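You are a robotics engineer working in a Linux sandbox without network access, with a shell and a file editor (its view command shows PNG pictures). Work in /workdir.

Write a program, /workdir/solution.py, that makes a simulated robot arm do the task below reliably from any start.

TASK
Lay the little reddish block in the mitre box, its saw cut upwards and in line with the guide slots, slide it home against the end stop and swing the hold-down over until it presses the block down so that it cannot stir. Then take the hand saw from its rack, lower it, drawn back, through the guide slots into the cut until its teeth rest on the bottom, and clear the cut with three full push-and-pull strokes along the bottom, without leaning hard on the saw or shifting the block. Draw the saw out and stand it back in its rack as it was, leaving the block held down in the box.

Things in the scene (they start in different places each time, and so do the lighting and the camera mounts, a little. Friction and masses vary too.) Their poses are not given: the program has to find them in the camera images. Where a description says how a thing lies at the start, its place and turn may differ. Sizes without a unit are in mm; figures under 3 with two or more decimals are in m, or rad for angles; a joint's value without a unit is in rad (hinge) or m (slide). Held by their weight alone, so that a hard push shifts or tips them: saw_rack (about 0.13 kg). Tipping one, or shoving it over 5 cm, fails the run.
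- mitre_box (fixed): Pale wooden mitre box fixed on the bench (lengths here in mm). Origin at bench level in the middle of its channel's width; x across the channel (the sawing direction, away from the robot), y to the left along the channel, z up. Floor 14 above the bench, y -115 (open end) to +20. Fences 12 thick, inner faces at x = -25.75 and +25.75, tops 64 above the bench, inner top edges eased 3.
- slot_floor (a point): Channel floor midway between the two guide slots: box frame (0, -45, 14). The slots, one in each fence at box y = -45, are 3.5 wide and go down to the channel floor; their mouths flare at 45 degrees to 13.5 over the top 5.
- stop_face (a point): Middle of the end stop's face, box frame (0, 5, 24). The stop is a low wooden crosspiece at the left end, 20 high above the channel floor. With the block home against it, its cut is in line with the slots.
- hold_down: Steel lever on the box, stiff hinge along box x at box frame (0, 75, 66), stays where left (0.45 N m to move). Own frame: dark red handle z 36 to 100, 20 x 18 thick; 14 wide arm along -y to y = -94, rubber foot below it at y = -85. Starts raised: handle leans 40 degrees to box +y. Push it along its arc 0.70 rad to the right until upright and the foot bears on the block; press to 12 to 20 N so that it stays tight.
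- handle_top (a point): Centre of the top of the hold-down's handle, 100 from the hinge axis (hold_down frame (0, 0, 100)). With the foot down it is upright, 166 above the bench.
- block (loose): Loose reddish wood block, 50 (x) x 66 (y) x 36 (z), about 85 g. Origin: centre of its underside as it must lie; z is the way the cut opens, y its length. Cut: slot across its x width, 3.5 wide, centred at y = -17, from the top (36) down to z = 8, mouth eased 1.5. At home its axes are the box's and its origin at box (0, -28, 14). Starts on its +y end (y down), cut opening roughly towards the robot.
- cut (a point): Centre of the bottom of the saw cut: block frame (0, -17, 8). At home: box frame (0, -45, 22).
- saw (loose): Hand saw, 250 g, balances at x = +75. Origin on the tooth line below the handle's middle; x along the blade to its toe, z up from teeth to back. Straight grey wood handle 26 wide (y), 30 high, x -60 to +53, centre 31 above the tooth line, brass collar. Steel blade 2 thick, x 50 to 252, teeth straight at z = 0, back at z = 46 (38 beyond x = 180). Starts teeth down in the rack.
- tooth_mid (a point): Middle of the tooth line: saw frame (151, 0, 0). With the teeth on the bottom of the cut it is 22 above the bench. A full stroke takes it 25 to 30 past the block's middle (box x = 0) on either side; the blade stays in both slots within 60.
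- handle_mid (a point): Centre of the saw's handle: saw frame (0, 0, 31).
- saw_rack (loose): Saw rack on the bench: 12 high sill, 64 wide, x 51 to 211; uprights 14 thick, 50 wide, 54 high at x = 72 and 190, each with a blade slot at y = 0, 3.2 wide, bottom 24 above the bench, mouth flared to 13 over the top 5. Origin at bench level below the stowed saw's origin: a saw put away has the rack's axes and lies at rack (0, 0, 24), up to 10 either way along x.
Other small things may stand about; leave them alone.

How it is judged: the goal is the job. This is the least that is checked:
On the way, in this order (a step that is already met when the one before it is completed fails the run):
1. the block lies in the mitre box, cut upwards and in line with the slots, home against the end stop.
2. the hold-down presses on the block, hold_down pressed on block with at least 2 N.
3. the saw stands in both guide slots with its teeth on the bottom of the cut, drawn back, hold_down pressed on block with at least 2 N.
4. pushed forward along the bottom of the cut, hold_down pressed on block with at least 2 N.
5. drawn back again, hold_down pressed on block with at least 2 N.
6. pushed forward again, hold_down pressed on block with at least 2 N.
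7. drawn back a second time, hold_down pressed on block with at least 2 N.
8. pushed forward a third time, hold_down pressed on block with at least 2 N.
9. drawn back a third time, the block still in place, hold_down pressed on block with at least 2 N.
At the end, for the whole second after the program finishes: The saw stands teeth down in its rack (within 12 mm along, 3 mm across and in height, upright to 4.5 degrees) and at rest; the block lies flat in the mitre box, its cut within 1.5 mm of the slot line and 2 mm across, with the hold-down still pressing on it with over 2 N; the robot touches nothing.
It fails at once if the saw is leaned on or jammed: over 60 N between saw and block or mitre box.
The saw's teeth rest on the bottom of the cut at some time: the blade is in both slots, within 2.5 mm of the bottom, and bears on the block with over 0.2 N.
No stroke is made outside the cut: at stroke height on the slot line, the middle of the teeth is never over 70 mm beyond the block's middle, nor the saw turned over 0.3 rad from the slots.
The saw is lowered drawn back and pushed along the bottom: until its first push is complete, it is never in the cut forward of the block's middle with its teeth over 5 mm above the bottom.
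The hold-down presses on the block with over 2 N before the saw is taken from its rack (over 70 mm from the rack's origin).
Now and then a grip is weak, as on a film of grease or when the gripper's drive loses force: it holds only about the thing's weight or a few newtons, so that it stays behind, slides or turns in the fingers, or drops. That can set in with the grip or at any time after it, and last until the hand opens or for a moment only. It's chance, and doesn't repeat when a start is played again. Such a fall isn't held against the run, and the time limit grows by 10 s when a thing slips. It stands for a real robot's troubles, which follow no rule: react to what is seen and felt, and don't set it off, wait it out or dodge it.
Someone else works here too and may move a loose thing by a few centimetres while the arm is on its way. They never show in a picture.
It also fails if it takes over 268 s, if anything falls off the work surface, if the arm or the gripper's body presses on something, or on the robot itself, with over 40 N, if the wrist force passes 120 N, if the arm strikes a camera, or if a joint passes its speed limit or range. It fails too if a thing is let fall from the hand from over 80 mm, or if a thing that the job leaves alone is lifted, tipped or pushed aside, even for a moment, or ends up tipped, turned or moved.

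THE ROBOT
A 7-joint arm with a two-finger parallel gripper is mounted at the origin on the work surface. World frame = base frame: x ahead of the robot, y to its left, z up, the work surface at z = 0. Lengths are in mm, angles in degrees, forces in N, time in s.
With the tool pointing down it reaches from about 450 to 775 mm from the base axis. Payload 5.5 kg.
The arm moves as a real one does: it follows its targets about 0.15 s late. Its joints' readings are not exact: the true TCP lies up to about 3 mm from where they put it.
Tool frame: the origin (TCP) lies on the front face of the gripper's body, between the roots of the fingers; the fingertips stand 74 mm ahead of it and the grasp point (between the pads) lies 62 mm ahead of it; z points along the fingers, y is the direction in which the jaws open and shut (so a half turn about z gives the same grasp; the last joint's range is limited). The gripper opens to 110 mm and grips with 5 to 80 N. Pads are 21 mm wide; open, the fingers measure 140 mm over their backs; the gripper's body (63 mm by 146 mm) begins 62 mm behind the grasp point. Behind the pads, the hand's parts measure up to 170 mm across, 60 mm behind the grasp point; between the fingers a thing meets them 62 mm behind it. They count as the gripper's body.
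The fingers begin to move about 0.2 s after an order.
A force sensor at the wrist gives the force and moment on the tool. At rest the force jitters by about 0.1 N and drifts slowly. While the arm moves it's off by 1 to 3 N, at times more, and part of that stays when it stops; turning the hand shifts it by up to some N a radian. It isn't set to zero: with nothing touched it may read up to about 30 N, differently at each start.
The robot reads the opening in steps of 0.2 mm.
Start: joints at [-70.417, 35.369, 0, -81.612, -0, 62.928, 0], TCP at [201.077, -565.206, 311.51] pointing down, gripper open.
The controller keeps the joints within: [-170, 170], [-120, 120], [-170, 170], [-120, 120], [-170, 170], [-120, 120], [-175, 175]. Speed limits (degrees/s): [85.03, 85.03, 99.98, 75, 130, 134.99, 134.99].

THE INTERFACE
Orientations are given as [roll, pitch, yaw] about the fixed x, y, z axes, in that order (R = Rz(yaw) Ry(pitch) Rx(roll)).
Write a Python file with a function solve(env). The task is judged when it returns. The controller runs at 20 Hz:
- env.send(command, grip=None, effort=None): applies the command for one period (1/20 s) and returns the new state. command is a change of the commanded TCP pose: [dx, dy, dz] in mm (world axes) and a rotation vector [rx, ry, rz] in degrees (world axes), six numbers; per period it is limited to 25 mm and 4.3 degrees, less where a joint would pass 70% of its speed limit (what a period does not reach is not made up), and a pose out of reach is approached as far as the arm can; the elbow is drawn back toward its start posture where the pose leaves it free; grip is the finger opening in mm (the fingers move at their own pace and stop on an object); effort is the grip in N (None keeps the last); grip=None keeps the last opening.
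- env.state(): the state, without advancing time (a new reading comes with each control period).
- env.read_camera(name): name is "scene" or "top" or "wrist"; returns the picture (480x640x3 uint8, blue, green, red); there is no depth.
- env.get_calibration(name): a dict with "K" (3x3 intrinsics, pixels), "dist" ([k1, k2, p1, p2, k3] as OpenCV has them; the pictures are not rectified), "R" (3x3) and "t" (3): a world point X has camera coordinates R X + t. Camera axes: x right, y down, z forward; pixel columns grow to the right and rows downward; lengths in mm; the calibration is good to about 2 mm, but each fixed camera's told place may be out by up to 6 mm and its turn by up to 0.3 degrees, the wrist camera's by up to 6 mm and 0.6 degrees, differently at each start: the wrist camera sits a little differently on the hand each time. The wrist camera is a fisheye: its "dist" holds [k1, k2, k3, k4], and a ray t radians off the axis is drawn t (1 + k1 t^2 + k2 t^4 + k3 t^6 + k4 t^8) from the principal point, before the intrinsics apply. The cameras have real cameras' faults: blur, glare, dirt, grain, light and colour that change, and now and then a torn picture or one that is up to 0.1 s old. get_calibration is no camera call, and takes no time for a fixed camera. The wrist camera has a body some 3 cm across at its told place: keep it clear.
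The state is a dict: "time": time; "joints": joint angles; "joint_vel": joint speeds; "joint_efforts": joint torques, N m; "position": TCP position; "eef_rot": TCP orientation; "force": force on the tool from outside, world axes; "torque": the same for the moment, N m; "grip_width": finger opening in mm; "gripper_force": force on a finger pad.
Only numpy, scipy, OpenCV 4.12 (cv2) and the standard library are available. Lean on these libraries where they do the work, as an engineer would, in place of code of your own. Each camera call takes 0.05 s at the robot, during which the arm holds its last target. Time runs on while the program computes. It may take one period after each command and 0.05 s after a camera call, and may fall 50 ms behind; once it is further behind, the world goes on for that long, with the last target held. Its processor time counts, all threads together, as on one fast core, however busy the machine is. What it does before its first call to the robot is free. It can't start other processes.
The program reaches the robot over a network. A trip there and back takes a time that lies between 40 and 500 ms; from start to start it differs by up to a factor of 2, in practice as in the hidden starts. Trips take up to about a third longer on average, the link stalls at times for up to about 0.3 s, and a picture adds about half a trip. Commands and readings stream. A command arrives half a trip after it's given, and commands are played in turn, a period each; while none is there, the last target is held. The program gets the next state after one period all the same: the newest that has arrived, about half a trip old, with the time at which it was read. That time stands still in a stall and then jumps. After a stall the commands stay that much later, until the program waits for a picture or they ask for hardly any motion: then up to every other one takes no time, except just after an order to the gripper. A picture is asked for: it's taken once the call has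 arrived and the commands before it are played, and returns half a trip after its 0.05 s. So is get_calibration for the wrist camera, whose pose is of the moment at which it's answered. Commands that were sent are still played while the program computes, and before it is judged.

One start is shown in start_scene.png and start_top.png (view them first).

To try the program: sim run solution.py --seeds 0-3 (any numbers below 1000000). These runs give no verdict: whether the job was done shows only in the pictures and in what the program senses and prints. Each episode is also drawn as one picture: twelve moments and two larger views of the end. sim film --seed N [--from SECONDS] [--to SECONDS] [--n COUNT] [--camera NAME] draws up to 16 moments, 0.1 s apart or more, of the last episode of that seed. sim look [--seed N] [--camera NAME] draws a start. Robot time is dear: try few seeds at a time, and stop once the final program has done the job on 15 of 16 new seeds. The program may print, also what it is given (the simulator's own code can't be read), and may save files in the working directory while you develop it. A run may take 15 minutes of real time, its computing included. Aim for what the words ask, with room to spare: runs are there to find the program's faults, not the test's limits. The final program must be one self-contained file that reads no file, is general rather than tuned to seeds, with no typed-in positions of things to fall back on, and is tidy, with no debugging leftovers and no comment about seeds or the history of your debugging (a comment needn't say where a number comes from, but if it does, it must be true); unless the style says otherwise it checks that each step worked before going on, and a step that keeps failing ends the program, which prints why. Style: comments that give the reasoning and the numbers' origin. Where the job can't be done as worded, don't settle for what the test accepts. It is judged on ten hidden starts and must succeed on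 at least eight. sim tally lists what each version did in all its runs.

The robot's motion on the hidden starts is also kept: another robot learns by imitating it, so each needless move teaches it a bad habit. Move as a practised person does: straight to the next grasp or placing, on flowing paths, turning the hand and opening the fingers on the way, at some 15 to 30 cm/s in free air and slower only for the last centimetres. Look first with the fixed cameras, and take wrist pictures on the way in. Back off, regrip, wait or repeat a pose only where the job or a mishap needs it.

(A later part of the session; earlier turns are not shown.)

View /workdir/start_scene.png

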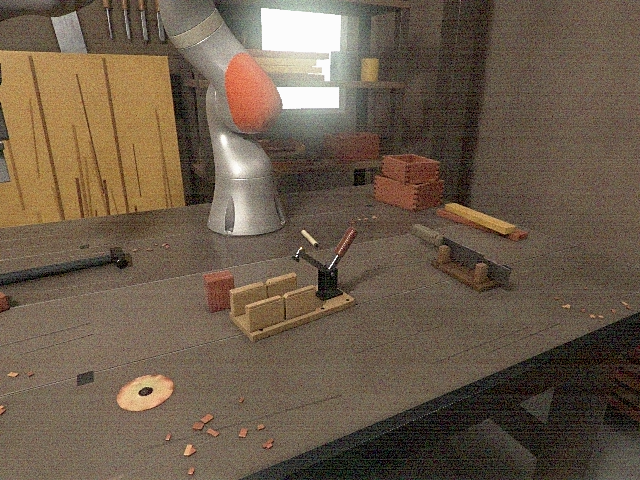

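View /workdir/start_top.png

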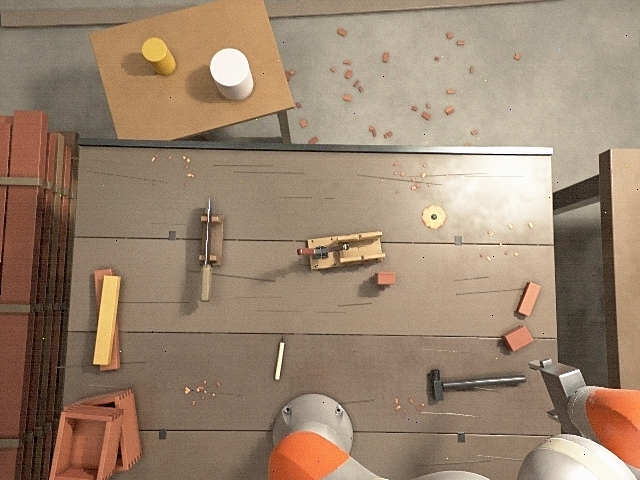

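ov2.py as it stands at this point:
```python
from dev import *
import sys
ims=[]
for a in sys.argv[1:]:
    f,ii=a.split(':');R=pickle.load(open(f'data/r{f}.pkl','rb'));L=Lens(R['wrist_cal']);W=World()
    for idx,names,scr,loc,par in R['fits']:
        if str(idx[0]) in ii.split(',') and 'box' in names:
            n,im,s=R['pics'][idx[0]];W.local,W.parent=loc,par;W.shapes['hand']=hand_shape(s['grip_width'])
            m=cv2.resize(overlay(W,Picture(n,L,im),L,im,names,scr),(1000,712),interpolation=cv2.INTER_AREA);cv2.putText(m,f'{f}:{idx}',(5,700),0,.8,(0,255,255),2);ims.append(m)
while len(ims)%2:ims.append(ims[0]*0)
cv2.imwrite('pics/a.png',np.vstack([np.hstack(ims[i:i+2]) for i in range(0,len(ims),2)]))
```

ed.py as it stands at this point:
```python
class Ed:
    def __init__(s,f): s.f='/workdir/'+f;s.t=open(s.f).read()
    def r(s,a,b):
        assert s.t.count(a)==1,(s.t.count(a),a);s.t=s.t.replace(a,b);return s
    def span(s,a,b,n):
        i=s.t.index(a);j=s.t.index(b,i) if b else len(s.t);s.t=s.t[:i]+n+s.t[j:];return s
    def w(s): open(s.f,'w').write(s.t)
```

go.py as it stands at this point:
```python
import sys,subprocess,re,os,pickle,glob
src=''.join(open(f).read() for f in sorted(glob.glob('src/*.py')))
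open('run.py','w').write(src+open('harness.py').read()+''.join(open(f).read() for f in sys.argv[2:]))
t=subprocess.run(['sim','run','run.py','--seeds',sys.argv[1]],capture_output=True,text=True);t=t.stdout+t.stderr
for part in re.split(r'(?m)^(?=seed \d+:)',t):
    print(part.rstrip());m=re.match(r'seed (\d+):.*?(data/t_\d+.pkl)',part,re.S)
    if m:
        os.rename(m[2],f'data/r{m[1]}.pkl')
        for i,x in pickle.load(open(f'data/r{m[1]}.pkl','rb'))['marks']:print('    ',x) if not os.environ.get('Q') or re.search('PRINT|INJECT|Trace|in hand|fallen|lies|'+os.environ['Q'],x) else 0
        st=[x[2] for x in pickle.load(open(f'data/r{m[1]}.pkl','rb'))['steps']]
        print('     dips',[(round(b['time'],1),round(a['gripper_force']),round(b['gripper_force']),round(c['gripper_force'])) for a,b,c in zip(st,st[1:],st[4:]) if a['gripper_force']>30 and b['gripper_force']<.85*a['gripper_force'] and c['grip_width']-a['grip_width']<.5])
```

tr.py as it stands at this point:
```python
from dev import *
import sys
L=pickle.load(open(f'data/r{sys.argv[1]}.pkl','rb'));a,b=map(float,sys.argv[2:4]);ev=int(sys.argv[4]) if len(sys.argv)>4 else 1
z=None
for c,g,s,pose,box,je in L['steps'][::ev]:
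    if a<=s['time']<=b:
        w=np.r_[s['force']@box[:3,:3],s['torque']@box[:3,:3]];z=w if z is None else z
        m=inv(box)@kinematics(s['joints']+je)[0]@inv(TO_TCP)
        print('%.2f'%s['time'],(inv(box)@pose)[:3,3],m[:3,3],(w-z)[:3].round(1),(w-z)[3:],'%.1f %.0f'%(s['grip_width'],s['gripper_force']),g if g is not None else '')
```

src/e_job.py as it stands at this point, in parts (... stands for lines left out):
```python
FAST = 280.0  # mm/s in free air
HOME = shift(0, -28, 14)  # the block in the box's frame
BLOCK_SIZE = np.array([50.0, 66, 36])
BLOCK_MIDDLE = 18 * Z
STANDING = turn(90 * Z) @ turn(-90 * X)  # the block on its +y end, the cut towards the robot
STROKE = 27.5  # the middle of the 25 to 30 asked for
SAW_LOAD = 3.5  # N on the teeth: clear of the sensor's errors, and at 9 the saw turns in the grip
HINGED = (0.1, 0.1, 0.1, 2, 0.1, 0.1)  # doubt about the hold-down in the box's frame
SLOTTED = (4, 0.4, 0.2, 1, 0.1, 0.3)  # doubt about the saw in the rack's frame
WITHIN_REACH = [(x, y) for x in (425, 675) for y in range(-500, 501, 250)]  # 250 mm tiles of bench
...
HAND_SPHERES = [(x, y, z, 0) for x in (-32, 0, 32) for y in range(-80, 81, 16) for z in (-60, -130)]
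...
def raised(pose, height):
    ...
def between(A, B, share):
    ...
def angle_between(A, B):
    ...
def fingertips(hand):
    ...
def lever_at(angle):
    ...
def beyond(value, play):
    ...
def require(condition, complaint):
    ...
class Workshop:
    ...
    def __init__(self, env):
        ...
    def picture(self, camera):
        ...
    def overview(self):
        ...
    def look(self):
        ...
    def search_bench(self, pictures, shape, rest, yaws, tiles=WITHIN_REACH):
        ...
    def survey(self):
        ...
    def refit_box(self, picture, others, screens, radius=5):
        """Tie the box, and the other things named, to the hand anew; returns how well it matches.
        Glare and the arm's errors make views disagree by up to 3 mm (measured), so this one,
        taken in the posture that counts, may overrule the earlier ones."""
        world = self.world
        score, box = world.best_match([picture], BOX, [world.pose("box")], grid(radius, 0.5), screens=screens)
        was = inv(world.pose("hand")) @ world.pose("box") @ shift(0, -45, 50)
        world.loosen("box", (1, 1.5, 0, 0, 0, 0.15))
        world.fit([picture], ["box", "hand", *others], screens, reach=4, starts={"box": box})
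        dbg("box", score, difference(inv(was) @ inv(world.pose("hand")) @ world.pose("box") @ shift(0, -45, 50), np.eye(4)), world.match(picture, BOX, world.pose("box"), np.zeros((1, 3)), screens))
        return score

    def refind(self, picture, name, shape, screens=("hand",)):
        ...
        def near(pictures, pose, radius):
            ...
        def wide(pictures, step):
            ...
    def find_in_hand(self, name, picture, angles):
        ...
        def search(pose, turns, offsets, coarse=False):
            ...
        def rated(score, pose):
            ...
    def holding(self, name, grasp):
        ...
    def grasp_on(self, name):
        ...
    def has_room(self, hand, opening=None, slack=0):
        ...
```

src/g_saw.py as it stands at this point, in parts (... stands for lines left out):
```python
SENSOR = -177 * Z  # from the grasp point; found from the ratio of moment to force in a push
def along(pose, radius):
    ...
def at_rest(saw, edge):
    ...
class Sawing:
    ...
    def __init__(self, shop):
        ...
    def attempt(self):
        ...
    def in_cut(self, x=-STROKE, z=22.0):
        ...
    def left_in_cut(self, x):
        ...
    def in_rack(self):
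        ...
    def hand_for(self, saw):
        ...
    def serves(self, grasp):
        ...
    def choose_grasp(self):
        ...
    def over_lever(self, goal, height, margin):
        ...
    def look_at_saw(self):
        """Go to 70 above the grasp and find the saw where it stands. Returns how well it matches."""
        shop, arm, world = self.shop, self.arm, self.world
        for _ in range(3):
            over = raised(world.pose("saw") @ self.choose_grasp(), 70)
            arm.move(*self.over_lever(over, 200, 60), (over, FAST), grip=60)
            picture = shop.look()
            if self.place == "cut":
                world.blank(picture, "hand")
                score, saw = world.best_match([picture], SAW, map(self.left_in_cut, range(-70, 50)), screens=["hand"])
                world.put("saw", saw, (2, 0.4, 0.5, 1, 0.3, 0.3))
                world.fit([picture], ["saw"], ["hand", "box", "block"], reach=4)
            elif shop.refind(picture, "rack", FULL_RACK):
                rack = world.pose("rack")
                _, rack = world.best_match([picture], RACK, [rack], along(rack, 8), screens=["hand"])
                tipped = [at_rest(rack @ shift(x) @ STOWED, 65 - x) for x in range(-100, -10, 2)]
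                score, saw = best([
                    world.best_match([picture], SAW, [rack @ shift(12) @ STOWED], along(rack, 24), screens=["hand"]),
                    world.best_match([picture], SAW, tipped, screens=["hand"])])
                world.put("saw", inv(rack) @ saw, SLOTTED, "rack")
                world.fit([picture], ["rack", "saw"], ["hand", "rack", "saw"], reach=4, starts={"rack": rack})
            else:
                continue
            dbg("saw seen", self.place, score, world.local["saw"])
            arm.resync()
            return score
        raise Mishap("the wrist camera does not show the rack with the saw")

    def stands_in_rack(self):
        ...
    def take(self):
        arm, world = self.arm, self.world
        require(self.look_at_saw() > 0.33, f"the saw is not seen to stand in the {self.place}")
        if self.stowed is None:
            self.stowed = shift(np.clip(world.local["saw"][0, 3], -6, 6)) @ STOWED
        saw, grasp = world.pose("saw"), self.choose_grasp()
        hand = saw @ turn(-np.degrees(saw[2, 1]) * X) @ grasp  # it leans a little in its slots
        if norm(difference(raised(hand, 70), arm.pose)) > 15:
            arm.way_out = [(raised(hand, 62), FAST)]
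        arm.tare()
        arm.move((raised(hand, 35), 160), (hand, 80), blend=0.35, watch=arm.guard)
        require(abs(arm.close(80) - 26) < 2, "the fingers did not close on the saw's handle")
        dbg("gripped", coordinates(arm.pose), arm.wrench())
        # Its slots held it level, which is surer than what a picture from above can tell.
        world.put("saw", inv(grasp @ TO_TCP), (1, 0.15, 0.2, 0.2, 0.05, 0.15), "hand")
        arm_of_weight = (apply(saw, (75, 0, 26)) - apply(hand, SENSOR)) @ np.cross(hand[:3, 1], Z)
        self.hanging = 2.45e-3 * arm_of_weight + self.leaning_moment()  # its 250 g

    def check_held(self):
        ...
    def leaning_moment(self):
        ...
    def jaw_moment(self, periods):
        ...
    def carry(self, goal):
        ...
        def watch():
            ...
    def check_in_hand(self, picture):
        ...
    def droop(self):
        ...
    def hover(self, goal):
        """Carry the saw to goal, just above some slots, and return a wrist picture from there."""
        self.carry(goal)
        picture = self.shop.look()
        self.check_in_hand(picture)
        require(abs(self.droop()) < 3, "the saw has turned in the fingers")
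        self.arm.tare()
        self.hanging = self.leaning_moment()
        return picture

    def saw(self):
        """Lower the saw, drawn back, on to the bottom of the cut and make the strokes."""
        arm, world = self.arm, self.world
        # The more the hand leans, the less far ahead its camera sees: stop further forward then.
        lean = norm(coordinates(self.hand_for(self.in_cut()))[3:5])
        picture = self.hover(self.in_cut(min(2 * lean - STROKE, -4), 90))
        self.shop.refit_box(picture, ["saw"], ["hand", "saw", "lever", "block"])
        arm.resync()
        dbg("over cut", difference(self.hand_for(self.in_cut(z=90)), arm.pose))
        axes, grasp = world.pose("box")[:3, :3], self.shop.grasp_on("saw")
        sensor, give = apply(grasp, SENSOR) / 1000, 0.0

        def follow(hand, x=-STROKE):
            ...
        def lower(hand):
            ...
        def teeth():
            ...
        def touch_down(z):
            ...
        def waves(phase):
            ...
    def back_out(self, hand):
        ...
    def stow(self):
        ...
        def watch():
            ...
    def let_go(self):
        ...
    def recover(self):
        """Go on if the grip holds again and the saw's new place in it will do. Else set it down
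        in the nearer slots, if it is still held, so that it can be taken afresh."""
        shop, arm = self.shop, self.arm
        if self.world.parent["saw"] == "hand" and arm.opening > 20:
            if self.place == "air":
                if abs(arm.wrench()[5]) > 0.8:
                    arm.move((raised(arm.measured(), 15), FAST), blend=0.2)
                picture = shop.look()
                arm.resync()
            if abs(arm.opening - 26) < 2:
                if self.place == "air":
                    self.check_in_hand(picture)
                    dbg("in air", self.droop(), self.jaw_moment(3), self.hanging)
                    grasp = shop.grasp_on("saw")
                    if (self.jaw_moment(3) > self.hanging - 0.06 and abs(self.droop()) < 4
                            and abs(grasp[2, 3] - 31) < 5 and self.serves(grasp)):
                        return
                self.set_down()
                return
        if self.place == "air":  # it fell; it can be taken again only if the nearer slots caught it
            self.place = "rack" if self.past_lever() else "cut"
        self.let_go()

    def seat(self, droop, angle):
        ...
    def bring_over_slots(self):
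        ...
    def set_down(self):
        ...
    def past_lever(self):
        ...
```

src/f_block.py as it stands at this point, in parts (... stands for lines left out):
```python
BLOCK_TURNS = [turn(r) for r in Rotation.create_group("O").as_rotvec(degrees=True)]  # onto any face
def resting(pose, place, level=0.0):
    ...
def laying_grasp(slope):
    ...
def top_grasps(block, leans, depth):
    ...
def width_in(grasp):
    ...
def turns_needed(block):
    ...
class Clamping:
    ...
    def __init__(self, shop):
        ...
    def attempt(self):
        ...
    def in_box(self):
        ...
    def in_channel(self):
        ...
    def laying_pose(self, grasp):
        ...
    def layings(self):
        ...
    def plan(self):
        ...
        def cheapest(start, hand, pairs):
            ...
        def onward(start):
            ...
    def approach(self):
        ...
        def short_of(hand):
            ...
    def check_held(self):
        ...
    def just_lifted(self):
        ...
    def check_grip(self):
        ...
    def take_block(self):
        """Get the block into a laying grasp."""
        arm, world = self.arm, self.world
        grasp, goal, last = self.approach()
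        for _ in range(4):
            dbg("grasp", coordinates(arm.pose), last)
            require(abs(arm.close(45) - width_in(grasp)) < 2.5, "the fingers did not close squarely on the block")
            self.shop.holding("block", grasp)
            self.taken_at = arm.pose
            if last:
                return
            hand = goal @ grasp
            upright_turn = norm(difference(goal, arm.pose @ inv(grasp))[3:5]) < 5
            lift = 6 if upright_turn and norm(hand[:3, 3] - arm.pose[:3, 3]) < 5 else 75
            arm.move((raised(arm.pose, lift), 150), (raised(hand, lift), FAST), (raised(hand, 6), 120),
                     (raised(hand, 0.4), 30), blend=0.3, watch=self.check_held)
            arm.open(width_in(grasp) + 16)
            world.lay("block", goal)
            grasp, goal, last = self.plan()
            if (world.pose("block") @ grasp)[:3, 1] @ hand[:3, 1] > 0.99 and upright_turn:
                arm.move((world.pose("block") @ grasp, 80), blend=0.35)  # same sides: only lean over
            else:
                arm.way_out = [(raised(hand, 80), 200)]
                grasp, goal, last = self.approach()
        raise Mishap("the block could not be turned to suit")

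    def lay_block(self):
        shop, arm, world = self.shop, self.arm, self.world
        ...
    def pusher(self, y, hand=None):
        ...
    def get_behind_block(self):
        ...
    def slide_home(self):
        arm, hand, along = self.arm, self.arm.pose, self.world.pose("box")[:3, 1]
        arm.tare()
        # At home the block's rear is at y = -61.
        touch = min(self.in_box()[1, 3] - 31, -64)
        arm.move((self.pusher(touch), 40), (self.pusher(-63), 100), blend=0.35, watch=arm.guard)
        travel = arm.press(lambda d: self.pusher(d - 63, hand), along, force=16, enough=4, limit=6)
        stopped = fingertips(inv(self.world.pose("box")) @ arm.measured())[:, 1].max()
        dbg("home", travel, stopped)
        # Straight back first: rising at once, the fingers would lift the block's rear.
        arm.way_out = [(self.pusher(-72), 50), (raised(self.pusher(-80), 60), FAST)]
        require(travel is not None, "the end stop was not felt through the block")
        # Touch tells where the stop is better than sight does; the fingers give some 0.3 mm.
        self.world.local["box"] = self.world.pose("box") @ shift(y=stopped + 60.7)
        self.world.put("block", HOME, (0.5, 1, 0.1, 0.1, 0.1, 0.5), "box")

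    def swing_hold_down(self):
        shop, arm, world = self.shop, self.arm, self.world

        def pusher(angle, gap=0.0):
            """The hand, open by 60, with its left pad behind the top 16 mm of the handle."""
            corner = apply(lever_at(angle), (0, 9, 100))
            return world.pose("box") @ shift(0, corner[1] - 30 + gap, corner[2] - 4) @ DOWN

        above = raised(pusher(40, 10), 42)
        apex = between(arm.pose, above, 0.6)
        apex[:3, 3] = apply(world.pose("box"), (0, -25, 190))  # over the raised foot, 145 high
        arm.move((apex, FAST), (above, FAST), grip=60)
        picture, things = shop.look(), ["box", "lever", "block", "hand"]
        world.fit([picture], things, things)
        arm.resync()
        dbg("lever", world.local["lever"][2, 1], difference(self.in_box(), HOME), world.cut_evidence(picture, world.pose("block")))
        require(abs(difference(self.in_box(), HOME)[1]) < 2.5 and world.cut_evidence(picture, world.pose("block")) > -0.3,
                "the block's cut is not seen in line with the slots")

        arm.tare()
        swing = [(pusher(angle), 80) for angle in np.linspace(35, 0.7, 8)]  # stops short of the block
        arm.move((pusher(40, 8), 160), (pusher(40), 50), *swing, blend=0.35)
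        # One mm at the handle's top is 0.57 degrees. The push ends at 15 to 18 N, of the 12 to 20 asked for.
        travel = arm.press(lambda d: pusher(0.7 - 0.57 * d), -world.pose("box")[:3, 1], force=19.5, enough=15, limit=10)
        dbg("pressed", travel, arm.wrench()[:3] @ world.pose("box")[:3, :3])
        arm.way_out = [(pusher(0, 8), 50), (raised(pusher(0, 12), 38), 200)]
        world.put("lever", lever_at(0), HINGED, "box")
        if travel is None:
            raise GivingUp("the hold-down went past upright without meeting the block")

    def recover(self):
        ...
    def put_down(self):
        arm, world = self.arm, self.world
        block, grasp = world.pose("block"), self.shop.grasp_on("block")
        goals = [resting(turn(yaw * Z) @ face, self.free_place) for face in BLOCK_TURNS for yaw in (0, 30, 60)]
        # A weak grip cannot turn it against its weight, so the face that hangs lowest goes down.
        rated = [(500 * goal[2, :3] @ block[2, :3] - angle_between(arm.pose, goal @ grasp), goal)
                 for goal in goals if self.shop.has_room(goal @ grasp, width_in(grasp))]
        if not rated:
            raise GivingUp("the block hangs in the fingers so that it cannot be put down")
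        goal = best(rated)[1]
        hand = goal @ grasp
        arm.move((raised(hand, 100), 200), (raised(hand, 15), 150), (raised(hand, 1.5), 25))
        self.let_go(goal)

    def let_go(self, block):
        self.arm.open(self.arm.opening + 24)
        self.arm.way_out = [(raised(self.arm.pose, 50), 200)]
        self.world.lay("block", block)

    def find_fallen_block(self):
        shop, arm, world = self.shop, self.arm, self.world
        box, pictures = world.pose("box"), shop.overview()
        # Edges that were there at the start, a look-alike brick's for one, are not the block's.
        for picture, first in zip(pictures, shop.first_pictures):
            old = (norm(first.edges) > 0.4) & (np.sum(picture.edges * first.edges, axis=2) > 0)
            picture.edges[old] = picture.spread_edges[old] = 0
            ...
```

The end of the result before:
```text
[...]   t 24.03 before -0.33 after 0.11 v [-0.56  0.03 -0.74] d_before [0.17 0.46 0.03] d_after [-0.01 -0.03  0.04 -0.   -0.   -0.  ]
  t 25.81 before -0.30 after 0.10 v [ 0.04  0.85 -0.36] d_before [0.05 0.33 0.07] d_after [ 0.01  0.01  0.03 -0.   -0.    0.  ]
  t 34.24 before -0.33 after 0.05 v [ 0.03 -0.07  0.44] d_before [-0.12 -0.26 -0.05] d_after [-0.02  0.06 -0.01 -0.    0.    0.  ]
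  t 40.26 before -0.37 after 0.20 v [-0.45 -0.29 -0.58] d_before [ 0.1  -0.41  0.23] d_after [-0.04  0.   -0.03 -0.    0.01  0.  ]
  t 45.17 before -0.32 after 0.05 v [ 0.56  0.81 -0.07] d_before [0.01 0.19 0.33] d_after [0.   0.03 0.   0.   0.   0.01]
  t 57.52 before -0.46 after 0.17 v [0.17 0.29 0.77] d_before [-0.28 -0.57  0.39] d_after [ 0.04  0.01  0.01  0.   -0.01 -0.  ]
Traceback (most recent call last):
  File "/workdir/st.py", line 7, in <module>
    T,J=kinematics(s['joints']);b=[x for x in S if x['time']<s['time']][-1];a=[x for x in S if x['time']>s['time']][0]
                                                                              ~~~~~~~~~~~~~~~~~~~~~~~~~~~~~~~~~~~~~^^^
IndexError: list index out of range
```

```bash
cd /workdir && cp data/r11.pkl keep/n11.pkl; python3 -c "
import pickle;R=pickle.load(open('data/r11.pkl','rb'));print([(f[0],f[1]) for f in R['fits']])"; python3 ov2.py 11:3,5,10,12
```

View /workdir/pics/a.png

```text
[([0, 1], ['box', 'lever', 'block', 'rack', 'saw']), ([2], ['hand']), ([2], ['block']), ([3], ['box', 'hand', 'block']), ([5], ['box', 'lever', 'block', 'hand']), ([11], ['box', 'lever', 'block', 'hand']), ([12], ['rack', 'saw']), ([13], ['box', 'hand', 'saw']), ([14], ['rack', 'saw', 'hand']), ([15], ['rack', 'saw'])]
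```

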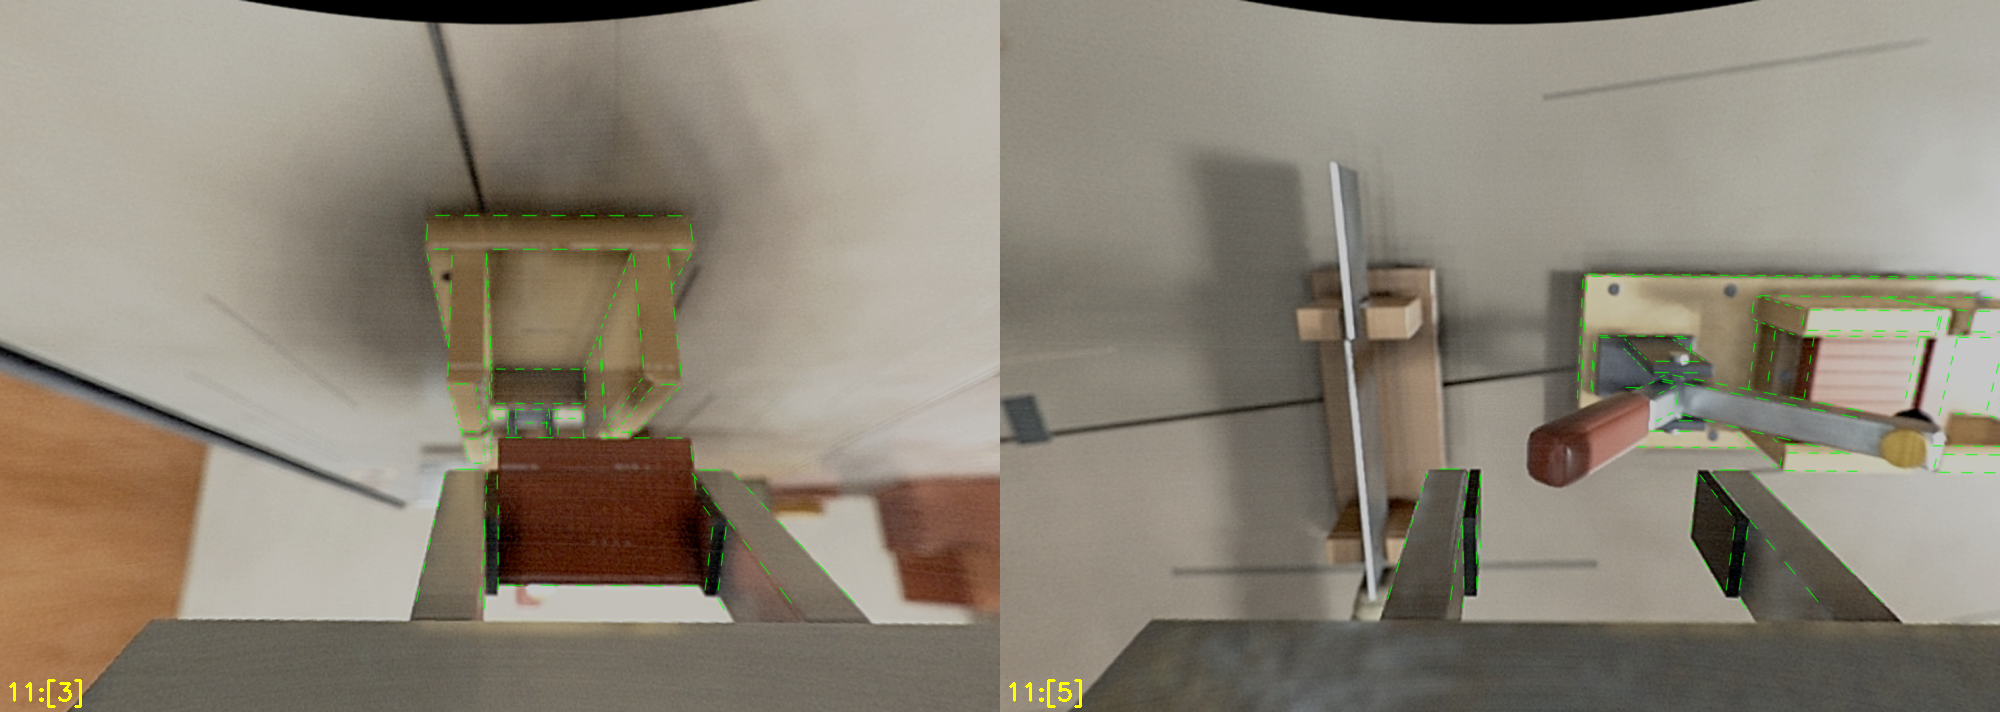

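```bash
cd /workdir && python3 - <<'E'
from ed import Ed
Ed('src/e_job.py').span('''        """Tie the box, and the other''','''        world = self.world
        score, box''','''        """Fit the box, the hand and the other things named; returns how well the box matches.
        Views disagree by more than a slot's width at times (measured), so it is searched for first."""
''').r('''        world.loosen("box", (1, 1.5, 0, 0, 0, 0.15))
''','').w()
Ed('src/g_saw.py').r('''        self.shop.refit_box(picture''','''        world.loosen("box", (1, 1.5, 0, 0, 0, 0.15))  # this view, blade against slot, is to overrule the rest
        self.shop.refit_box(picture''').w()
Ed('src/f_block.py').span('''        picture, things = shop.look()''','''        arm.tare()
        swing''','''        picture = shop.look()
        world.loosen("wrist", [0.6] * 3 + [0.25] * 3)  # if sight now disagrees with touch, blame the camera
        shop.refit_box(picture, ["lever", "block"], ["hand", "lever", "block", "box"])
        arm.resync()
        cut = max(world.cut_evidence(picture, world.pose("box") @ shift(y=y) @ HOME) for y in (-3, 0, 3))
        dbg("lever", world.local["lever"][2, 1], difference(self.in_box(), HOME), cut)
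        require(cut > -0.3, "the block's cut is not seen between the slots")

''').r('force=16, enough=4, limit=6','force=16, enough=4, limit=8').span('''            require(abs(arm.close(45)''','''            arm.open(width_in(grasp) + 16)''','''            hand = goal @ grasp
            upright_turn = norm(difference(goal, arm.pose @ inv(grasp))[3:5]) < 5
            # Turned on the spot, it is barely lifted and lightly held: should it slip down to the
            # bench unnoticed, setting it down does not then ram it.
            on_the_spot = upright_turn and norm(hand[:3, 3] - arm.pose[:3, 3]) < 5
            require(abs(arm.close(18 if on_the_spot else 45) - width_in(grasp)) < 2.5,
                    "the fingers did not close squarely on the block")
            self.shop.holding("block", grasp)
            self.taken_at = arm.pose
            if last:
                return
            if on_the_spot:
                legs = [(raised(arm.pose, 3), 60), (raised(hand, 3), FAST)]
            else:
                legs = [(raised(arm.pose, 75), 150), (raised(hand, 75), FAST), (raised(hand, 6), 120)]
            arm.move(*legs, (raised(hand, 0.6), 30), blend=0.3, watch=self.check_held)
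''').w()
E
Q='box|home|lever|pressed|bottom|laid' python3 go.py 11,18,19,21,22,23
```

```text

seed 11: ran (48.01 s, 1.34 s of it while the program computed)
  peaks (forces smoothed over 0.04 s; joint_speed as a share of its limit): {'wrist_N': 22.37, 'joint_speed': 0.57}
  printed:
    data/t_539800.pkl
     1.0 box 0.56 [574.37  15.9 ] -8.0
     11.7 box 0.51 [ 3.22  1.26 -0.   -0.    0.01  0.01] [0.49]
     13.8 laid 0.0 0.49 0.93
     17.0 home 2.29 -61.6
     20.3 box 0.73 [ 2.15  0.32  0.02 -0.01  0.   -0.3 ] [0.69]
     20.3 lever -0.66 [-0.    1.27 -0.01 -0.01  0.    0.06] 0.7
     23.7 pressed 2.0 [ 3.84 15.01 -3.41]
     30.9 box 0.71 [ 0.07  0.55  0.03 -0.    0.    0.06] [0.72]
     33.9 bottom 21.31 21.87 0.0
     46.6 PRINT Done: the block is held down, the cut has had three strokes and the saw is in its rack.
     dips []
seed 18: ran (77.62 s, 2.11 s of it while the program computed)
  peaks (forces smoothed over 0.04 s; joint_speed as a share of its limit): {'wrist_N': 36.95, 'joint_speed': 0.57}; upsets: ['block was moved 35 mm at 3.9 s']
  printed:
    data/t_519587.pkl
     1.3 box 0.51 [674.37 -47.1 ] -8.0
     12.6 in hand block 1.14 [ 0.    5.04 -2.42 -3.6  -0.    0.  ]
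     12.6 box 0.53 [-3.1  -2.38  0.07 -0.01  0.01 -0.09] [0.56]
     13.5 PRINT clamping the block: the hand met something unexpected
     16.3 in hand block 1.38 [-0.   -0.25  8.96 14.4  -0.    0.  ]
     24.6 box 0.7 [-0.04  0.02  0.05 -0.   -0.01  0.02] [0.69]
     26.9 laid 0.0 0.58 0.95
     30.8 home 3.28 -60.66
     34.0 box 0.71 [ 0.82  0.38  0.01 -0.01  0.01 -0.13] [0.7]
     34.0 lever -0.66 [-0.   -0.27  0.    0.    0.    0.01] 0.7
     37.8 pressed 2.87 [ 3.85 15.11 -0.87]
     46.3 box 0.65 [ 0.17 -0.35  0.06 -0.    0.    0.07] [0.64]
     48.2 bottom 22.78 23.77 0.0
     52.2 PRINT sawing: the teeth do not bear on the bottom of the cut
     60.1 box 0.65 [-0.17 -0.12  0.05  0.    0.    0.02] [0.65]
     62.6 bottom 22.08 22.73 0.0
     76.1 PRINT Done: the block is held down, the cut has had three strokes and the saw is in its rack.
     dips [(8.5, 45, 26, 23)]
seed 19: ran (52.8 s, 1.34 s of it while the program computed)
  peaks (forces smoothed over 0.04 s; joint_speed as a share of its limit): {'wrist_N': 20.35, 'joint_speed': 0.57}
  printed:
    data/t_553472.pkl
     1.3 box 0.6 [604.2  -44.07] -7.0
     14.1 box 0.51 [ 1.5  -3.22  0.04 -0.   -0.   -0.12] [0.51]
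     16.5 laid 0.0 0.39 0.93
     20.7 home 4.04 -59.84
     23.8 box 0.76 [ 1.3   0.47  0.05 -0.01 -0.01 -0.23] [0.75]
     23.8 lever -0.66 [ 0.   -0.28  0.    0.    0.    0.04] 0.7
     27.6 pressed 2.85 [ 2.41 15.19 -1.28]
     35.4 box 0.6 [-0.4   0.63  0.    0.    0.01 -0.03] [0.62]
     38.4 bottom 21.24 21.72 -0.22
     51.3 PRINT Done: the block is held down, the cut has had three strokes and the saw is in its rack.
     dips []
seed 21: ran (49.49 s, 1.35 s of it while the program computed)
  peaks (forces smoothed over 0.04 s; joint_speed as a share of its limit): {'wrist_N': 21.62, 'joint_speed': 0.56}
  printed:
    data/t_555902.pkl
     1.4 box 0.55 [577.2    1.93] -7.0
     9.7 box 0.52 [ 3.27 -4.01 -0.    0.   -0.   -0.03] [0.51]
     12.1 laid 0.0 0.69 0.93
     16.1 home 3.22 -60.56
     19.5 box 0.78 [ 2.29  0.47 -0.05 -0.   -0.01 -0.39] [0.76]
     19.5 lever -0.66 [-0.1   1.22 -0.01 -0.01 -0.    0.  ] 0.6
     23.1 pressed 2.52 [ 2.03 15.1  -2.49]
     31.4 box 0.77 [-0.59  1.03 -0.02  0.01 -0.   -0.1 ] [0.75]
     34.5 bottom 21.24 21.83 -0.27
     48.0 PRINT Done: the block is held down, the cut has had three strokes and the saw is in its rack.
     dips []
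seed 22: ran (50.51 s, 1.28 s of it while the program computed)
  peaks (forces smoothed over 0.04 s; joint_speed as a share of its limit): {'wrist_N': 19.61, 'joint_speed': 0.55}
  printed:
    data/t_537634.pkl
     1.1 box 0.6 [664.48 -60.01] 3.0
     10.1 box 0.71 [ 2.15 -3.25  0.   -0.01 -0.01  0.05] [0.68]
     12.3 laid 0.0 0.67 0.93
     16.2 home 3.48 -60.28
     19.6 box 0.71 [ 0.66 -0.1   0.07 -0.01 -0.   -0.08] [0.7]
     19.6 lever -0.67 [-0.    0.06 -0.    0.   -0.   -0.02] 0.7
     23.6 pressed 3.19 [ 2.11 15.27  0.71]
     32.2 box 0.64 [-0.67  0.88 -0.04  0.01 -0.01  0.03] [0.62]
     35.3 bottom 21.1 21.62 0.0
     49.0 PRINT Done: the block is held down, the cut has had three strokes and the saw is in its rack.
     dips []
seed 23: ran (51.33 s, 1.3 s of it while the program computed)
  peaks (forces smoothed over 0.04 s; joint_speed as a share of its limit): {'wrist_N': 19.58, 'joint_speed': 0.56}; upsets: ['block was moved 27 mm at 3.2 s']
  printed:
    data/t_524144.pkl
seed 11 drawn, picture: /workdir/pics/film_68_11.png
seed 18 drawn, picture: /workdir/pics/film_68_18.png
seed 19 drawn, picture: /workdir/pics/film_68_19.png
seed 21 drawn, picture: /workdir/pics/film_68_21.png
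seed 22 drawn, picture: /workdir/pics/film_68_22.png
seed 23 drawn, picture: /workdir/pics/film_68_23.png
6 run
     1.5 box 0.7 [578.12  39.94] -6.5
     12.1 box 0.59 [ 1.51 -1.   -0.03 -0.01  0.01  0.23] [0.58]
     14.8 laid 0.0 0.71 0.93
     17.4 home 1.06 -63.01
     20.8 box 0.78 [ 0.25  1.02  0.09  0.   -0.01 -0.13] [0.76]
     20.8 lever -0.66 [-0.   -0.21  0.    0.   -0.   -0.03] 0.7
     24.7 pressed 3.19 [ 3.97 15.07 -1.42]
     33.0 box 0.74 [-0.39 -0.3  -0.03  0.    0.   -0.03] [0.74]
     36.1 bottom 21.1 21.75 -0.09
     49.8 PRINT Done: the block is held down, the cut has had three strokes and the saw is in its rack.
     dips []
```

```bash
cd /workdir && cp data/r18.pkl keep/n18.pkl; python3 tr.py 23 16.4 18.2 2 | cut -c1-150; echo; python3 tr.py 18 46.3 53 3 | cut -c1-150; python3 - <<'E'
import pickle
for i,x in pickle.load(open('/workdir/data/r18.pkl','rb'))['marks']:print(x)
E
python3 tr.py 18 12.6 14.6 2 | cut -c1-150
```

```text
16.49 [ -0.   -95.27  35.5 ] [   0.06 -136.52   35.47] [0. 0. 0.] [0. 0. 0.] 5.9 0 
16.60 [ -0.   -86.03  35.5 ] [   0.06 -125.86   35.47] [-0.7  0.5 -0. ] [-0.01 -0.02  0.02] 5.9 0 
16.70 [ -0.   -80.38  35.5 ] [   0.06 -115.88   35.5 ] [ 0.1  0.  -0.7] [ 0.   -0.05  0.01] 5.9 0 
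16.74 [ -0.   -78.91  35.5 ] [   0.06 -111.73   35.49] [ 0.8 -0.4  0. ] [-0.03 -0.04 -0.  ] 5.9 0 
16.88 [  0.   -78.76  35.5 ] [  0.08 -97.68  35.49] [ 0.3  0.  -0.3] [-0.02 -0.04 -0.02] 5.9 0 
17.00 [  0.   -78.54  35.5 ] [  0.05 -87.39  35.53] [0.  1.3 0. ] [ 0.02 -0.06 -0.03] 5.9 0 
17.06 [  0.   -78.32  35.5 ] [  0.02 -83.77  35.52] [ 0.1  0.2 -0.1] [ 0.01 -0.07 -0.03] 5.9 0 
17.14 [  0.  -78.1  35.5] [  0.01 -80.74  35.53] [0.1 0.4 0.7] [ 0.01 -0.06 -0.06] 5.9 0 
17.30 [  0.   -77.88  35.5 ] [  0.04 -79.08  35.52] [ 0.3 -0.3  0.5] [ 0.03 -0.09 -0.1 ] 5.9 0 
17.40 [  0.  -77.8  35.5] [  0.13 -78.87  35.54] [-0.1 -4.1  1.8] [-0.16 -0.03  0.01] 5.9 2 
17.48 [  0.   -75.54  35.5 ] [  0.09 -76.46  35.49] [-0.9 -6.2  2.9] [-0.22  0.05  0.14] 5.9 3 
17.60 [  0.   -76.31  35.5 ] [  0.11 -76.32  35.48] [-1.9 -9.5  4.6] [-0.28  0.2   0.38] 5.9 5 
17.70 [ -0.   -78.79  35.76] [  0.12 -76.29  35.48] [ -3.  -11.8   5.7] [-0.37  0.28  0.5 ] 5.9 6 
17.76 [ -0.   -82.83  39.96] [  0.12 -76.27  35.45] [ -3.4 -12.6   5.9] [-0.39  0.32  0.53] 5.9 7 
17.90 [ -0.   -87.06  53.6 ] [  0.11 -76.38  35.46] [ -2.7 -10.8   4.8] [-0.3   0.26  0.46] 5.9 6 
18.00 [ -0.   -89.56  75.02] [  0.02 -76.74  35.51] [-0.1 -0.1  0.6] [ 0.03 -0.01 -0.  ] 5.9 0 
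18.09 [ -0.01 -88.14  95.31] [ -0.03 -78.42  36.08] [-0.3  1.  -0.4] [ 0.05 -0.01  0.04] 5.9 0 
18.20 [ -0.01 -82.47 109.96] [ -0.11 -82.15  40.63] [ 0.2  0.9 -2.1] [-0.01 -0.04  0.01] 5.9 0 

46.33 [-158.61  -44.55  121.  ] [-158.71  -44.57  120.94] [0. 0. 0.] [0. 0. 0.] 25.7 68 
46.48 [-158.6  -44.6  116.7] [-158.62  -44.59  120.98] [-0.2  0.2  0.3] [-0.07  0.02 -0.02] 25.7 68 
46.62 [-158.56  -44.77  103.14] [-158.61  -44.6   120.97] [-0.1 -0.1  0.6] [-0.07  0.02 -0.02] 25.7 68 
46.78 [-158.55  -44.82   95.29] [-158.52  -44.6   118.25] [-0.   0.2  1.6] [-0.03  0.13 -0.  ] 25.7 68 
46.93 [-158.55  -44.82   90.04] [-158.56  -44.71  107.85] [0.3 0.2 0.5] [-0.04  0.14 -0.02] 25.7 68 
47.09 [-158.55  -44.82   84.79] [-158.69  -44.85   97.85] [-1.   0.4  0.9] [-0.02  0.16 -0.  ] 25.7 68 
47.22 [-158.55  -44.82   79.52] [-158.67  -44.86   92.72] [-1.2  0.   1. ] [-0.03  0.16 -0.02] 25.7 68 
47.38 [-158.55  -44.82   73.44] [-158.66  -44.87   87.03] [-1.   0.2  1. ] [-0.02  0.16 -0.02] 25.7 68 
47.52 [-158.55  -44.82   66.07] [-158.65  -44.87   82.03] [-1.1 -0.2  0.8] [-0.02  0.19 -0.01] 25.7 68 
47.68 [-158.55  -44.82   58.67] [-158.61  -44.83   75.67] [-0.6  0.3  0.8] [-0.01  0.18 -0.01] 25.7 68 
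47.81 [-158.55  -44.82   54.46] [-158.68  -44.86   70.08] [-0.8  0.1  1.2] [-0.03  0.19  0.02] 25.7 68 
47.99 [-158.55  -44.82   54.18] [-158.66  -44.85   61.4 ] [-0.6 -0.2  1.1] [-0.03  0.21 -0.  ] 25.7 68 
48.13 [-158.55  -44.82   53.97] [-158.74  -44.85   56.24] [-1.3 -0.1  0.8] [-0.03  0.27 -0.02] 25.7 68 
48.27 [-158.55  -44.82   53.76] [-158.72  -44.87   54.52] [-1.5  0.   1. ] [-0.03  0.29 -0.01] 25.7 68 
48.42 [-156.29  -44.82   53.89] [-158.71  -44.86   54.07] [-1.5 -0.1  0.9] [-0.05  0.3  -0.02] 25.7 68 
48.59 [-147.7   -44.82   54.04] [-158.72  -44.84   53.83] [-1.3  0.   1.1] [-0.06  0.27 -0.01] 25.7 68 
48.73 [-135.48  -44.82   54.16] [-158.01  -44.81   53.8 ] [-2.3 -0.6  1.4] [-0.05  0.35 -0.02] 25.7 68 
48.87 [-122.3   -44.82   54.24] [-153.52  -44.82   53.89] [-2.2 -0.4  1.3] [-0.04  0.33 -0.01] 25.7 68 
49.03 [-111.02  -44.82   54.24] [-142.64  -44.82   54.04] [-1.3 -0.6  1.5] [-0.05  0.35 -0.01] 25.7 68 
49.16 [-104.11  -44.82   54.15] [-132.29  -44.79   54.07] [-2.1  0.3  1.2] [-0.05  0.35 -0.03] 25.7 68 
49.33 [-103.08  -44.82   53.99] [-118.47  -44.77   54.12] [-2.9  0.3  2. ] [-0.05  0.37 -0.01] 25.7 68 
49.48 [-108.14  -44.82   53.8 ] [-108.85  -44.78   54.13] [-1.4  0.3  2.8] [-0.06  0.42 -0.01] 25.7 68 
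49.62 [-118.19  -44.82   53.6 ] [-104.12  -44.78   54.05] [-2.  -0.6  2.9] [-0.06  0.44 -0.02] 25.7 68 
49.77 [-131.05  -44.82   53.44] [-104.86  -44.8    53.93] [1.3 0.  1.3] [-0.02 -0.15 -0.01] 25.7 68 
49.94 [-143.91  -44.82   53.33] [-112.96  -44.85   53.68] [0.9 0.7 0.2] [-0.03  0.05  0.02] 25.7 68 
50.07 [-153.97  -44.82   53.28] [-122.22  -44.88   53.53] [-0.5  0.4  0.4] [-0.04  0.06 -0.01] 25.7 68 
50.23 [-159.03  -44.82   53.32] [-136.35  -44.9    53.4 ] [-0.4 -0.2  0. ] [-0.01  0.11  0.01] 25.7 68 
50.38 [-157.99  -44.82   53.44] [-147.97  -44.9    53.33] [-0.3  0.8 -0.3] [-0.01  0.14  0.  ] 25.7 68 
50.54 [-151.08  -44.82   53.59] [-156.22  -44.87   53.3 ] [ 0.1 -0.2  0.1] [-0.05  0.17 -0.01] 25.7 68 
50.66 [-139.81  -44.82   53.73] [-158.36  -44.92   53.38] [-0.8 -0.2  0.6] [-0.06  0.16 -0.04] 25.7 68 
50.84 [-126.62  -44.82   53.82] [-154.72  -44.87   53.47] [-2.1 -0.2  0.7] [-0.02  0.33 -0.01] 25.7 68 
50.96 [-114.4   -44.82   53.84] [-148.12  -44.85   53.58] [-2.1 -1.3  1.6] [-0.04  0.33 -0.02] 25.7 68 
51.12 [-105.82  -44.82   53.78] [-135.12  -44.8    53.69] [-1.6  0.2  1.7] [-0.05  0.36 -0.01] 25.7 68 
51.25 [-102.73  -44.82   53.62] [-124.49  -44.77   53.73] [-1.3 -0.3  2.3] [-0.05  0.38 -0.03] 25.7 68 
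51.39 [-105.82  -44.82   53.4 ] [-113.72  -44.78   53.74] [-1.4 -0.4  1.9] [-0.05  0.4  -0.02] 25.7 68 
51.58 [-114.4   -44.82   53.17] [-104.88  -44.79   53.65] [-2.8  0.1  2.3] [-0.05  0.44 -0.02] 25.7 68 
51.72 [-126.62  -44.82   52.96] [-104.07  -44.82   53.48] [0.8 0.5 1.1] [-0.04 -0.13 -0.01] 25.7 68 
51.86 [-139.81  -44.82   52.82] [-108.23  -44.84   53.33] [0.6 0.1 1.1] [-0.01 -0.04 -0.  ] 25.7 68 
52.02 [-151.08  -44.82   52.75] [-118.95  -44.89   53.04] [0.7 0.2 0.4] [-0.03  0.03  0.01] 25.7 68 
52.17 [-157.99  -44.82   52.77] [-131.39  -44.89   52.91] [ 0.  -0.3  0.2] [-0.01  0.1  -0.  ] 25.7 68 
52.33 [-159.37  -44.82   52.84] [-143.77  -44.91   52.79] [-0.7 -0.1  0.4] [-0.04  0.14 -0.01] 25.7 68 
52.48 [-159.12  -44.82   52.88] [-153.78  -44.9    52.8 ] [-0.6 -0.1  0.2] [-0.03  0.16 -0.01] 25.7 68 
52.62 [-158.68  -44.82   52.96] [-158.26  -44.88   52.79] [-0.4 -0.5  0.1] [-0.01  0.17 -0.02] 25.7 68 
52.78 [-158.55  -44.82   52.98] [-159.15  -44.87   52.86] [-0.1 -0.1 -0.1] [-0.04  0.12 -0.02] 25.7 68 
52.92 [-158.55  -44.82   52.32] [-158.99  -44.84   52.88] [-1.2 -0.6  0.2] [-0.07  0.32 -0.04] 25.7 68 
1.3 box 0.51 [674.37 -47.1 ] -8.0
1.5 rack 0.39 [427.08 255.98] 2.4
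1.6 block 0.57 [ 559.46 -216.77] 24.0
6.6 refind block 0.49 0.85 0.75 [27.   12.75  0.  ]
6.6 red 0.94
7.7 grasp [ 577.63 -187.97   58.01  -31.74  -14.74  -65.09] True
11.8 held 0.43
12.6 in hand block 1.14 [ 0.    5.04 -2.42 -3.6  -0.    0.  ]
12.6 box 0.53 [-3.1  -2.38  0.07 -0.01  0.01 -0.09] [0.56]
12.6 inhand [-0.03 -6.38  0.61  3.57 -0.02 -0.01]
13.5 PRINT clamping the block: the hand met something unexpected
16.3 in hand block 1.38 [-0.   -0.25  8.96 14.4  -0.    0.  ]
20.9 refind block 0.59 0.59 0.59 [-0.2 -1.5  2. ]
20.9 red 0.96
21.8 grasp [ 553.62 -227.39   20.99   29.99    0.77  -88.53] True
24.6 held 0.68
24.6 box 0.7 [-0.04  0.02  0.05 -0.   -0.01  0.02] [0.69]
24.6 inhand [ 0.04 -0.08 -0.12 -0.32  0.01  0.02]
26.9 laid 0.0 0.58 0.95
30.8 home 3.28 -60.66
34.0 box 0.71 [ 0.82  0.38  0.01 -0.01  0.01 -0.13] [0.7]
34.0 lever -0.66 [-0.   -0.27  0.    0.    0.    0.01] 0.7
37.8 pressed 2.87 [ 3.85 15.11 -0.87]
41.0 refind rack 0.68 0.67 0.68 [-0.75  0.75  0.  ]
41.0 saw seen rack 0.68 [ 0.   -0.13 24.    1.17  0.    0.04]
42.7 gripped [444.32 257.7   54.98  -0.     0.02   1.33] [ 0.15 -0.1   0.59  0.09 -0.05  0.  ]
45.3 carried 0.13 0.12 0.15 0.17
46.3 held saw 0.77 0.6
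46.3 box 0.65 [ 0.17 -0.35  0.06 -0.    0.    0.07] [0.64]
46.3 over cut [ 0.02 -0.28 -0.03 -0.1   0.03  0.26]
48.2 bottom 22.78 23.77 0.0
50.2 stroke [1.8 1.6 1.7 2.4 1.6 1.8 2.6 2.7 1.1 0.3] [22.57  0.21  0.34] 0.0
52.2 stroke [1.2 0.6 1.1 1.7 2.2 1.9 2.3 3.  1.  0.5] [22.1   0.25  0.4 ] 0.0
52.2 PRINT sawing: the teeth do not bear on the bottom of the cut
56.1 saw seen cut 0.7 [496.83 -73.53  -5.45  -0.53 -10.53  -7.26]
57.8 gripped [510.71 -75.31  28.68  -1.33 -10.45  -7.29] [-0.61 -0.55  0.64 -0.04  0.09 -0.07]
59.2 carried -0.16 -0.14 -0.09 -0.06
60.1 held saw 0.75 0.66
60.1 box 0.65 [-0.17 -0.12  0.05  0.    0.    0.02] [0.65]
60.1 over cut [-0.09 -0.   -0.01 -0.01 -0.    0.14]
62.6 bottom 22.08 22.73 0.0
64.6 stroke [1.8 2.6 3.3 3.6 2.8 2.8 1.6 2.8 2.5 2.7] [22.1   0.16  0.31] 0.0
66.4 stroke [3.4 3.2 3.1 4.7 3.8 3.5 2.1 3.3 1.8 3.2] [22.05  0.11  0.34] 0.0
68.6 stroke [3.3 3.4 3.2 3.2 4.3 4.  3.2 3.3 3.8 3.6] [22.06  0.12  0.35] 0.0
71.2 carried 0.0 -0.03 0.0 0.03
72.4 held saw 0.74 0.74
72.5 refind rack 0.65 0.65 0.65 [ 0.   -0.75  0.  ]
72.5 over rack [ 0.2   0.15 -0.    0.01 -0.   -0.21]
76.1 refind rack 0.7 0.7 0.7 [0. 0. 0.]
76.1 saw seen rack 0.68 [-0.37 -0.1  24.    0.94  0.    0.04]
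76.1 PRINT Done: the block is held down, the cut has had three strokes and the saw is in its rack.
12.69 [   3.21 -130.58  108.98] [   3.27 -130.55  109.24] [0. 0. 0.] [0. 0. 0.] 51.6 44 
12.79 [   2.46 -131.3   104.73] [   3.23 -130.58  109.22] [ 0.2 -0.1 -0.1] [0.02 0.04 0.  ] 51.6 44 
12.89 [   0.94 -132.77   95.74] [   3.27 -130.56  109.25] [ 0.1 -0.2  0.1] [0.02 0.02 0.02] 51.6 44 
12.98 [   0.07 -133.61   89.11] [   3.23 -130.62  109.  ] [ 0.3 -0.1  0.8] [0.04 0.01 0.  ] 51.6 44 
13.06 [  -0.03 -133.71   85.67] [   3.02 -130.85  107.52] [0.5 0.3 2.1] [ 0.08  0.01 -0.01] 51.6 44 
13.18 [  -0.03 -133.71   82.61] [   1.77 -132.07  100.08] [ 1.  -1.2  0.3] [-0.01  0.02  0.01] 51.6 44 
13.28 [  -0.03 -133.71   78.39] [   0.67 -133.07   93.38] [ 0.3 -0.8 -0.4] [-0.1   0.04  0.02] 51.6 44 
13.36 [  -0.03 -133.71   71.69] [   0.17 -133.54   88.99] [ 0.3 -0.4 -0.3] [-0.09  0.04  0.03] 51.6 44 
13.47 [  -0.03 -133.71   63.77] [  -0.01 -133.71   84.84] [ 0.7 -4.7  8.4] [1.13 0.25 0.1 ] 51.6 45 
13.57 [  -0.03 -133.71   55.77] [   0.12 -134.05   82.58] [ -1.  -13.6  35.8] [4.98 1.1  0.58] 51.6 45 
13.68 [  -0.03 -133.85   56.56] [   0.95 -134.19   77.91] [ 15.4 -12.7  32.7] [ 4.79 -0.81 -2.57] 51.2 44 
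13.77 [  -0.02 -134.63   61.14] [   1.42 -134.27   72.5 ] [14.4 -5.3 16.7] [ 2.45 -1.17 -2.71] 50.6 44 
13.88 [  -0.   -136.2    71.36] [   0.74 -133.92   63.45] [4.3 1.  0.8] [ 0.24 -0.38 -0.88] 49.8 45 
13.99 [   0.01 -137.56   85.4 ] [   0.58 -133.85   58.12] [11.9  0.4  3.7] [ 0.98 -0.98 -2.53] 49.8 44 
14.09 [   0.01 -137.72  100.3 ] [   0.6  -134.09   59.09] [12.4  2.5 -5.5] [-0.8  -1.27 -2.69] 49.8 44 
14.18 [   0.   -136.9   115.25] [   0.5  -135.13   64.26] [10.2  0.6 -5.5] [-0.86 -1.06 -2.18] 49.8 44 
14.28 [  -0.01 -135.83  130.21] [   0.06 -136.4    74.07] [ 0.1 -0.4 -0.8] [-0.09  0.05  0.03] 49.8 45 
14.37 [  -0.02 -134.82  144.35] [   0.08 -137.36   86.28] [-0.1 -1.   0.4] [-0.09  0.01  0.02] 49.8 45 
14.47 [  -0.03 -134.08  154.63] [   0.14 -137.42  102.  ] [ 0.4 -0.9  0.2] [-0.08  0.02 -0.01] 49.8 45 
14.57 [  -0.03 -133.75  159.23] [   0.18 -136.86  115.65] [-0.  -0.2  0.7] [-0.07  0.03  0.  ] 49.8 45
```

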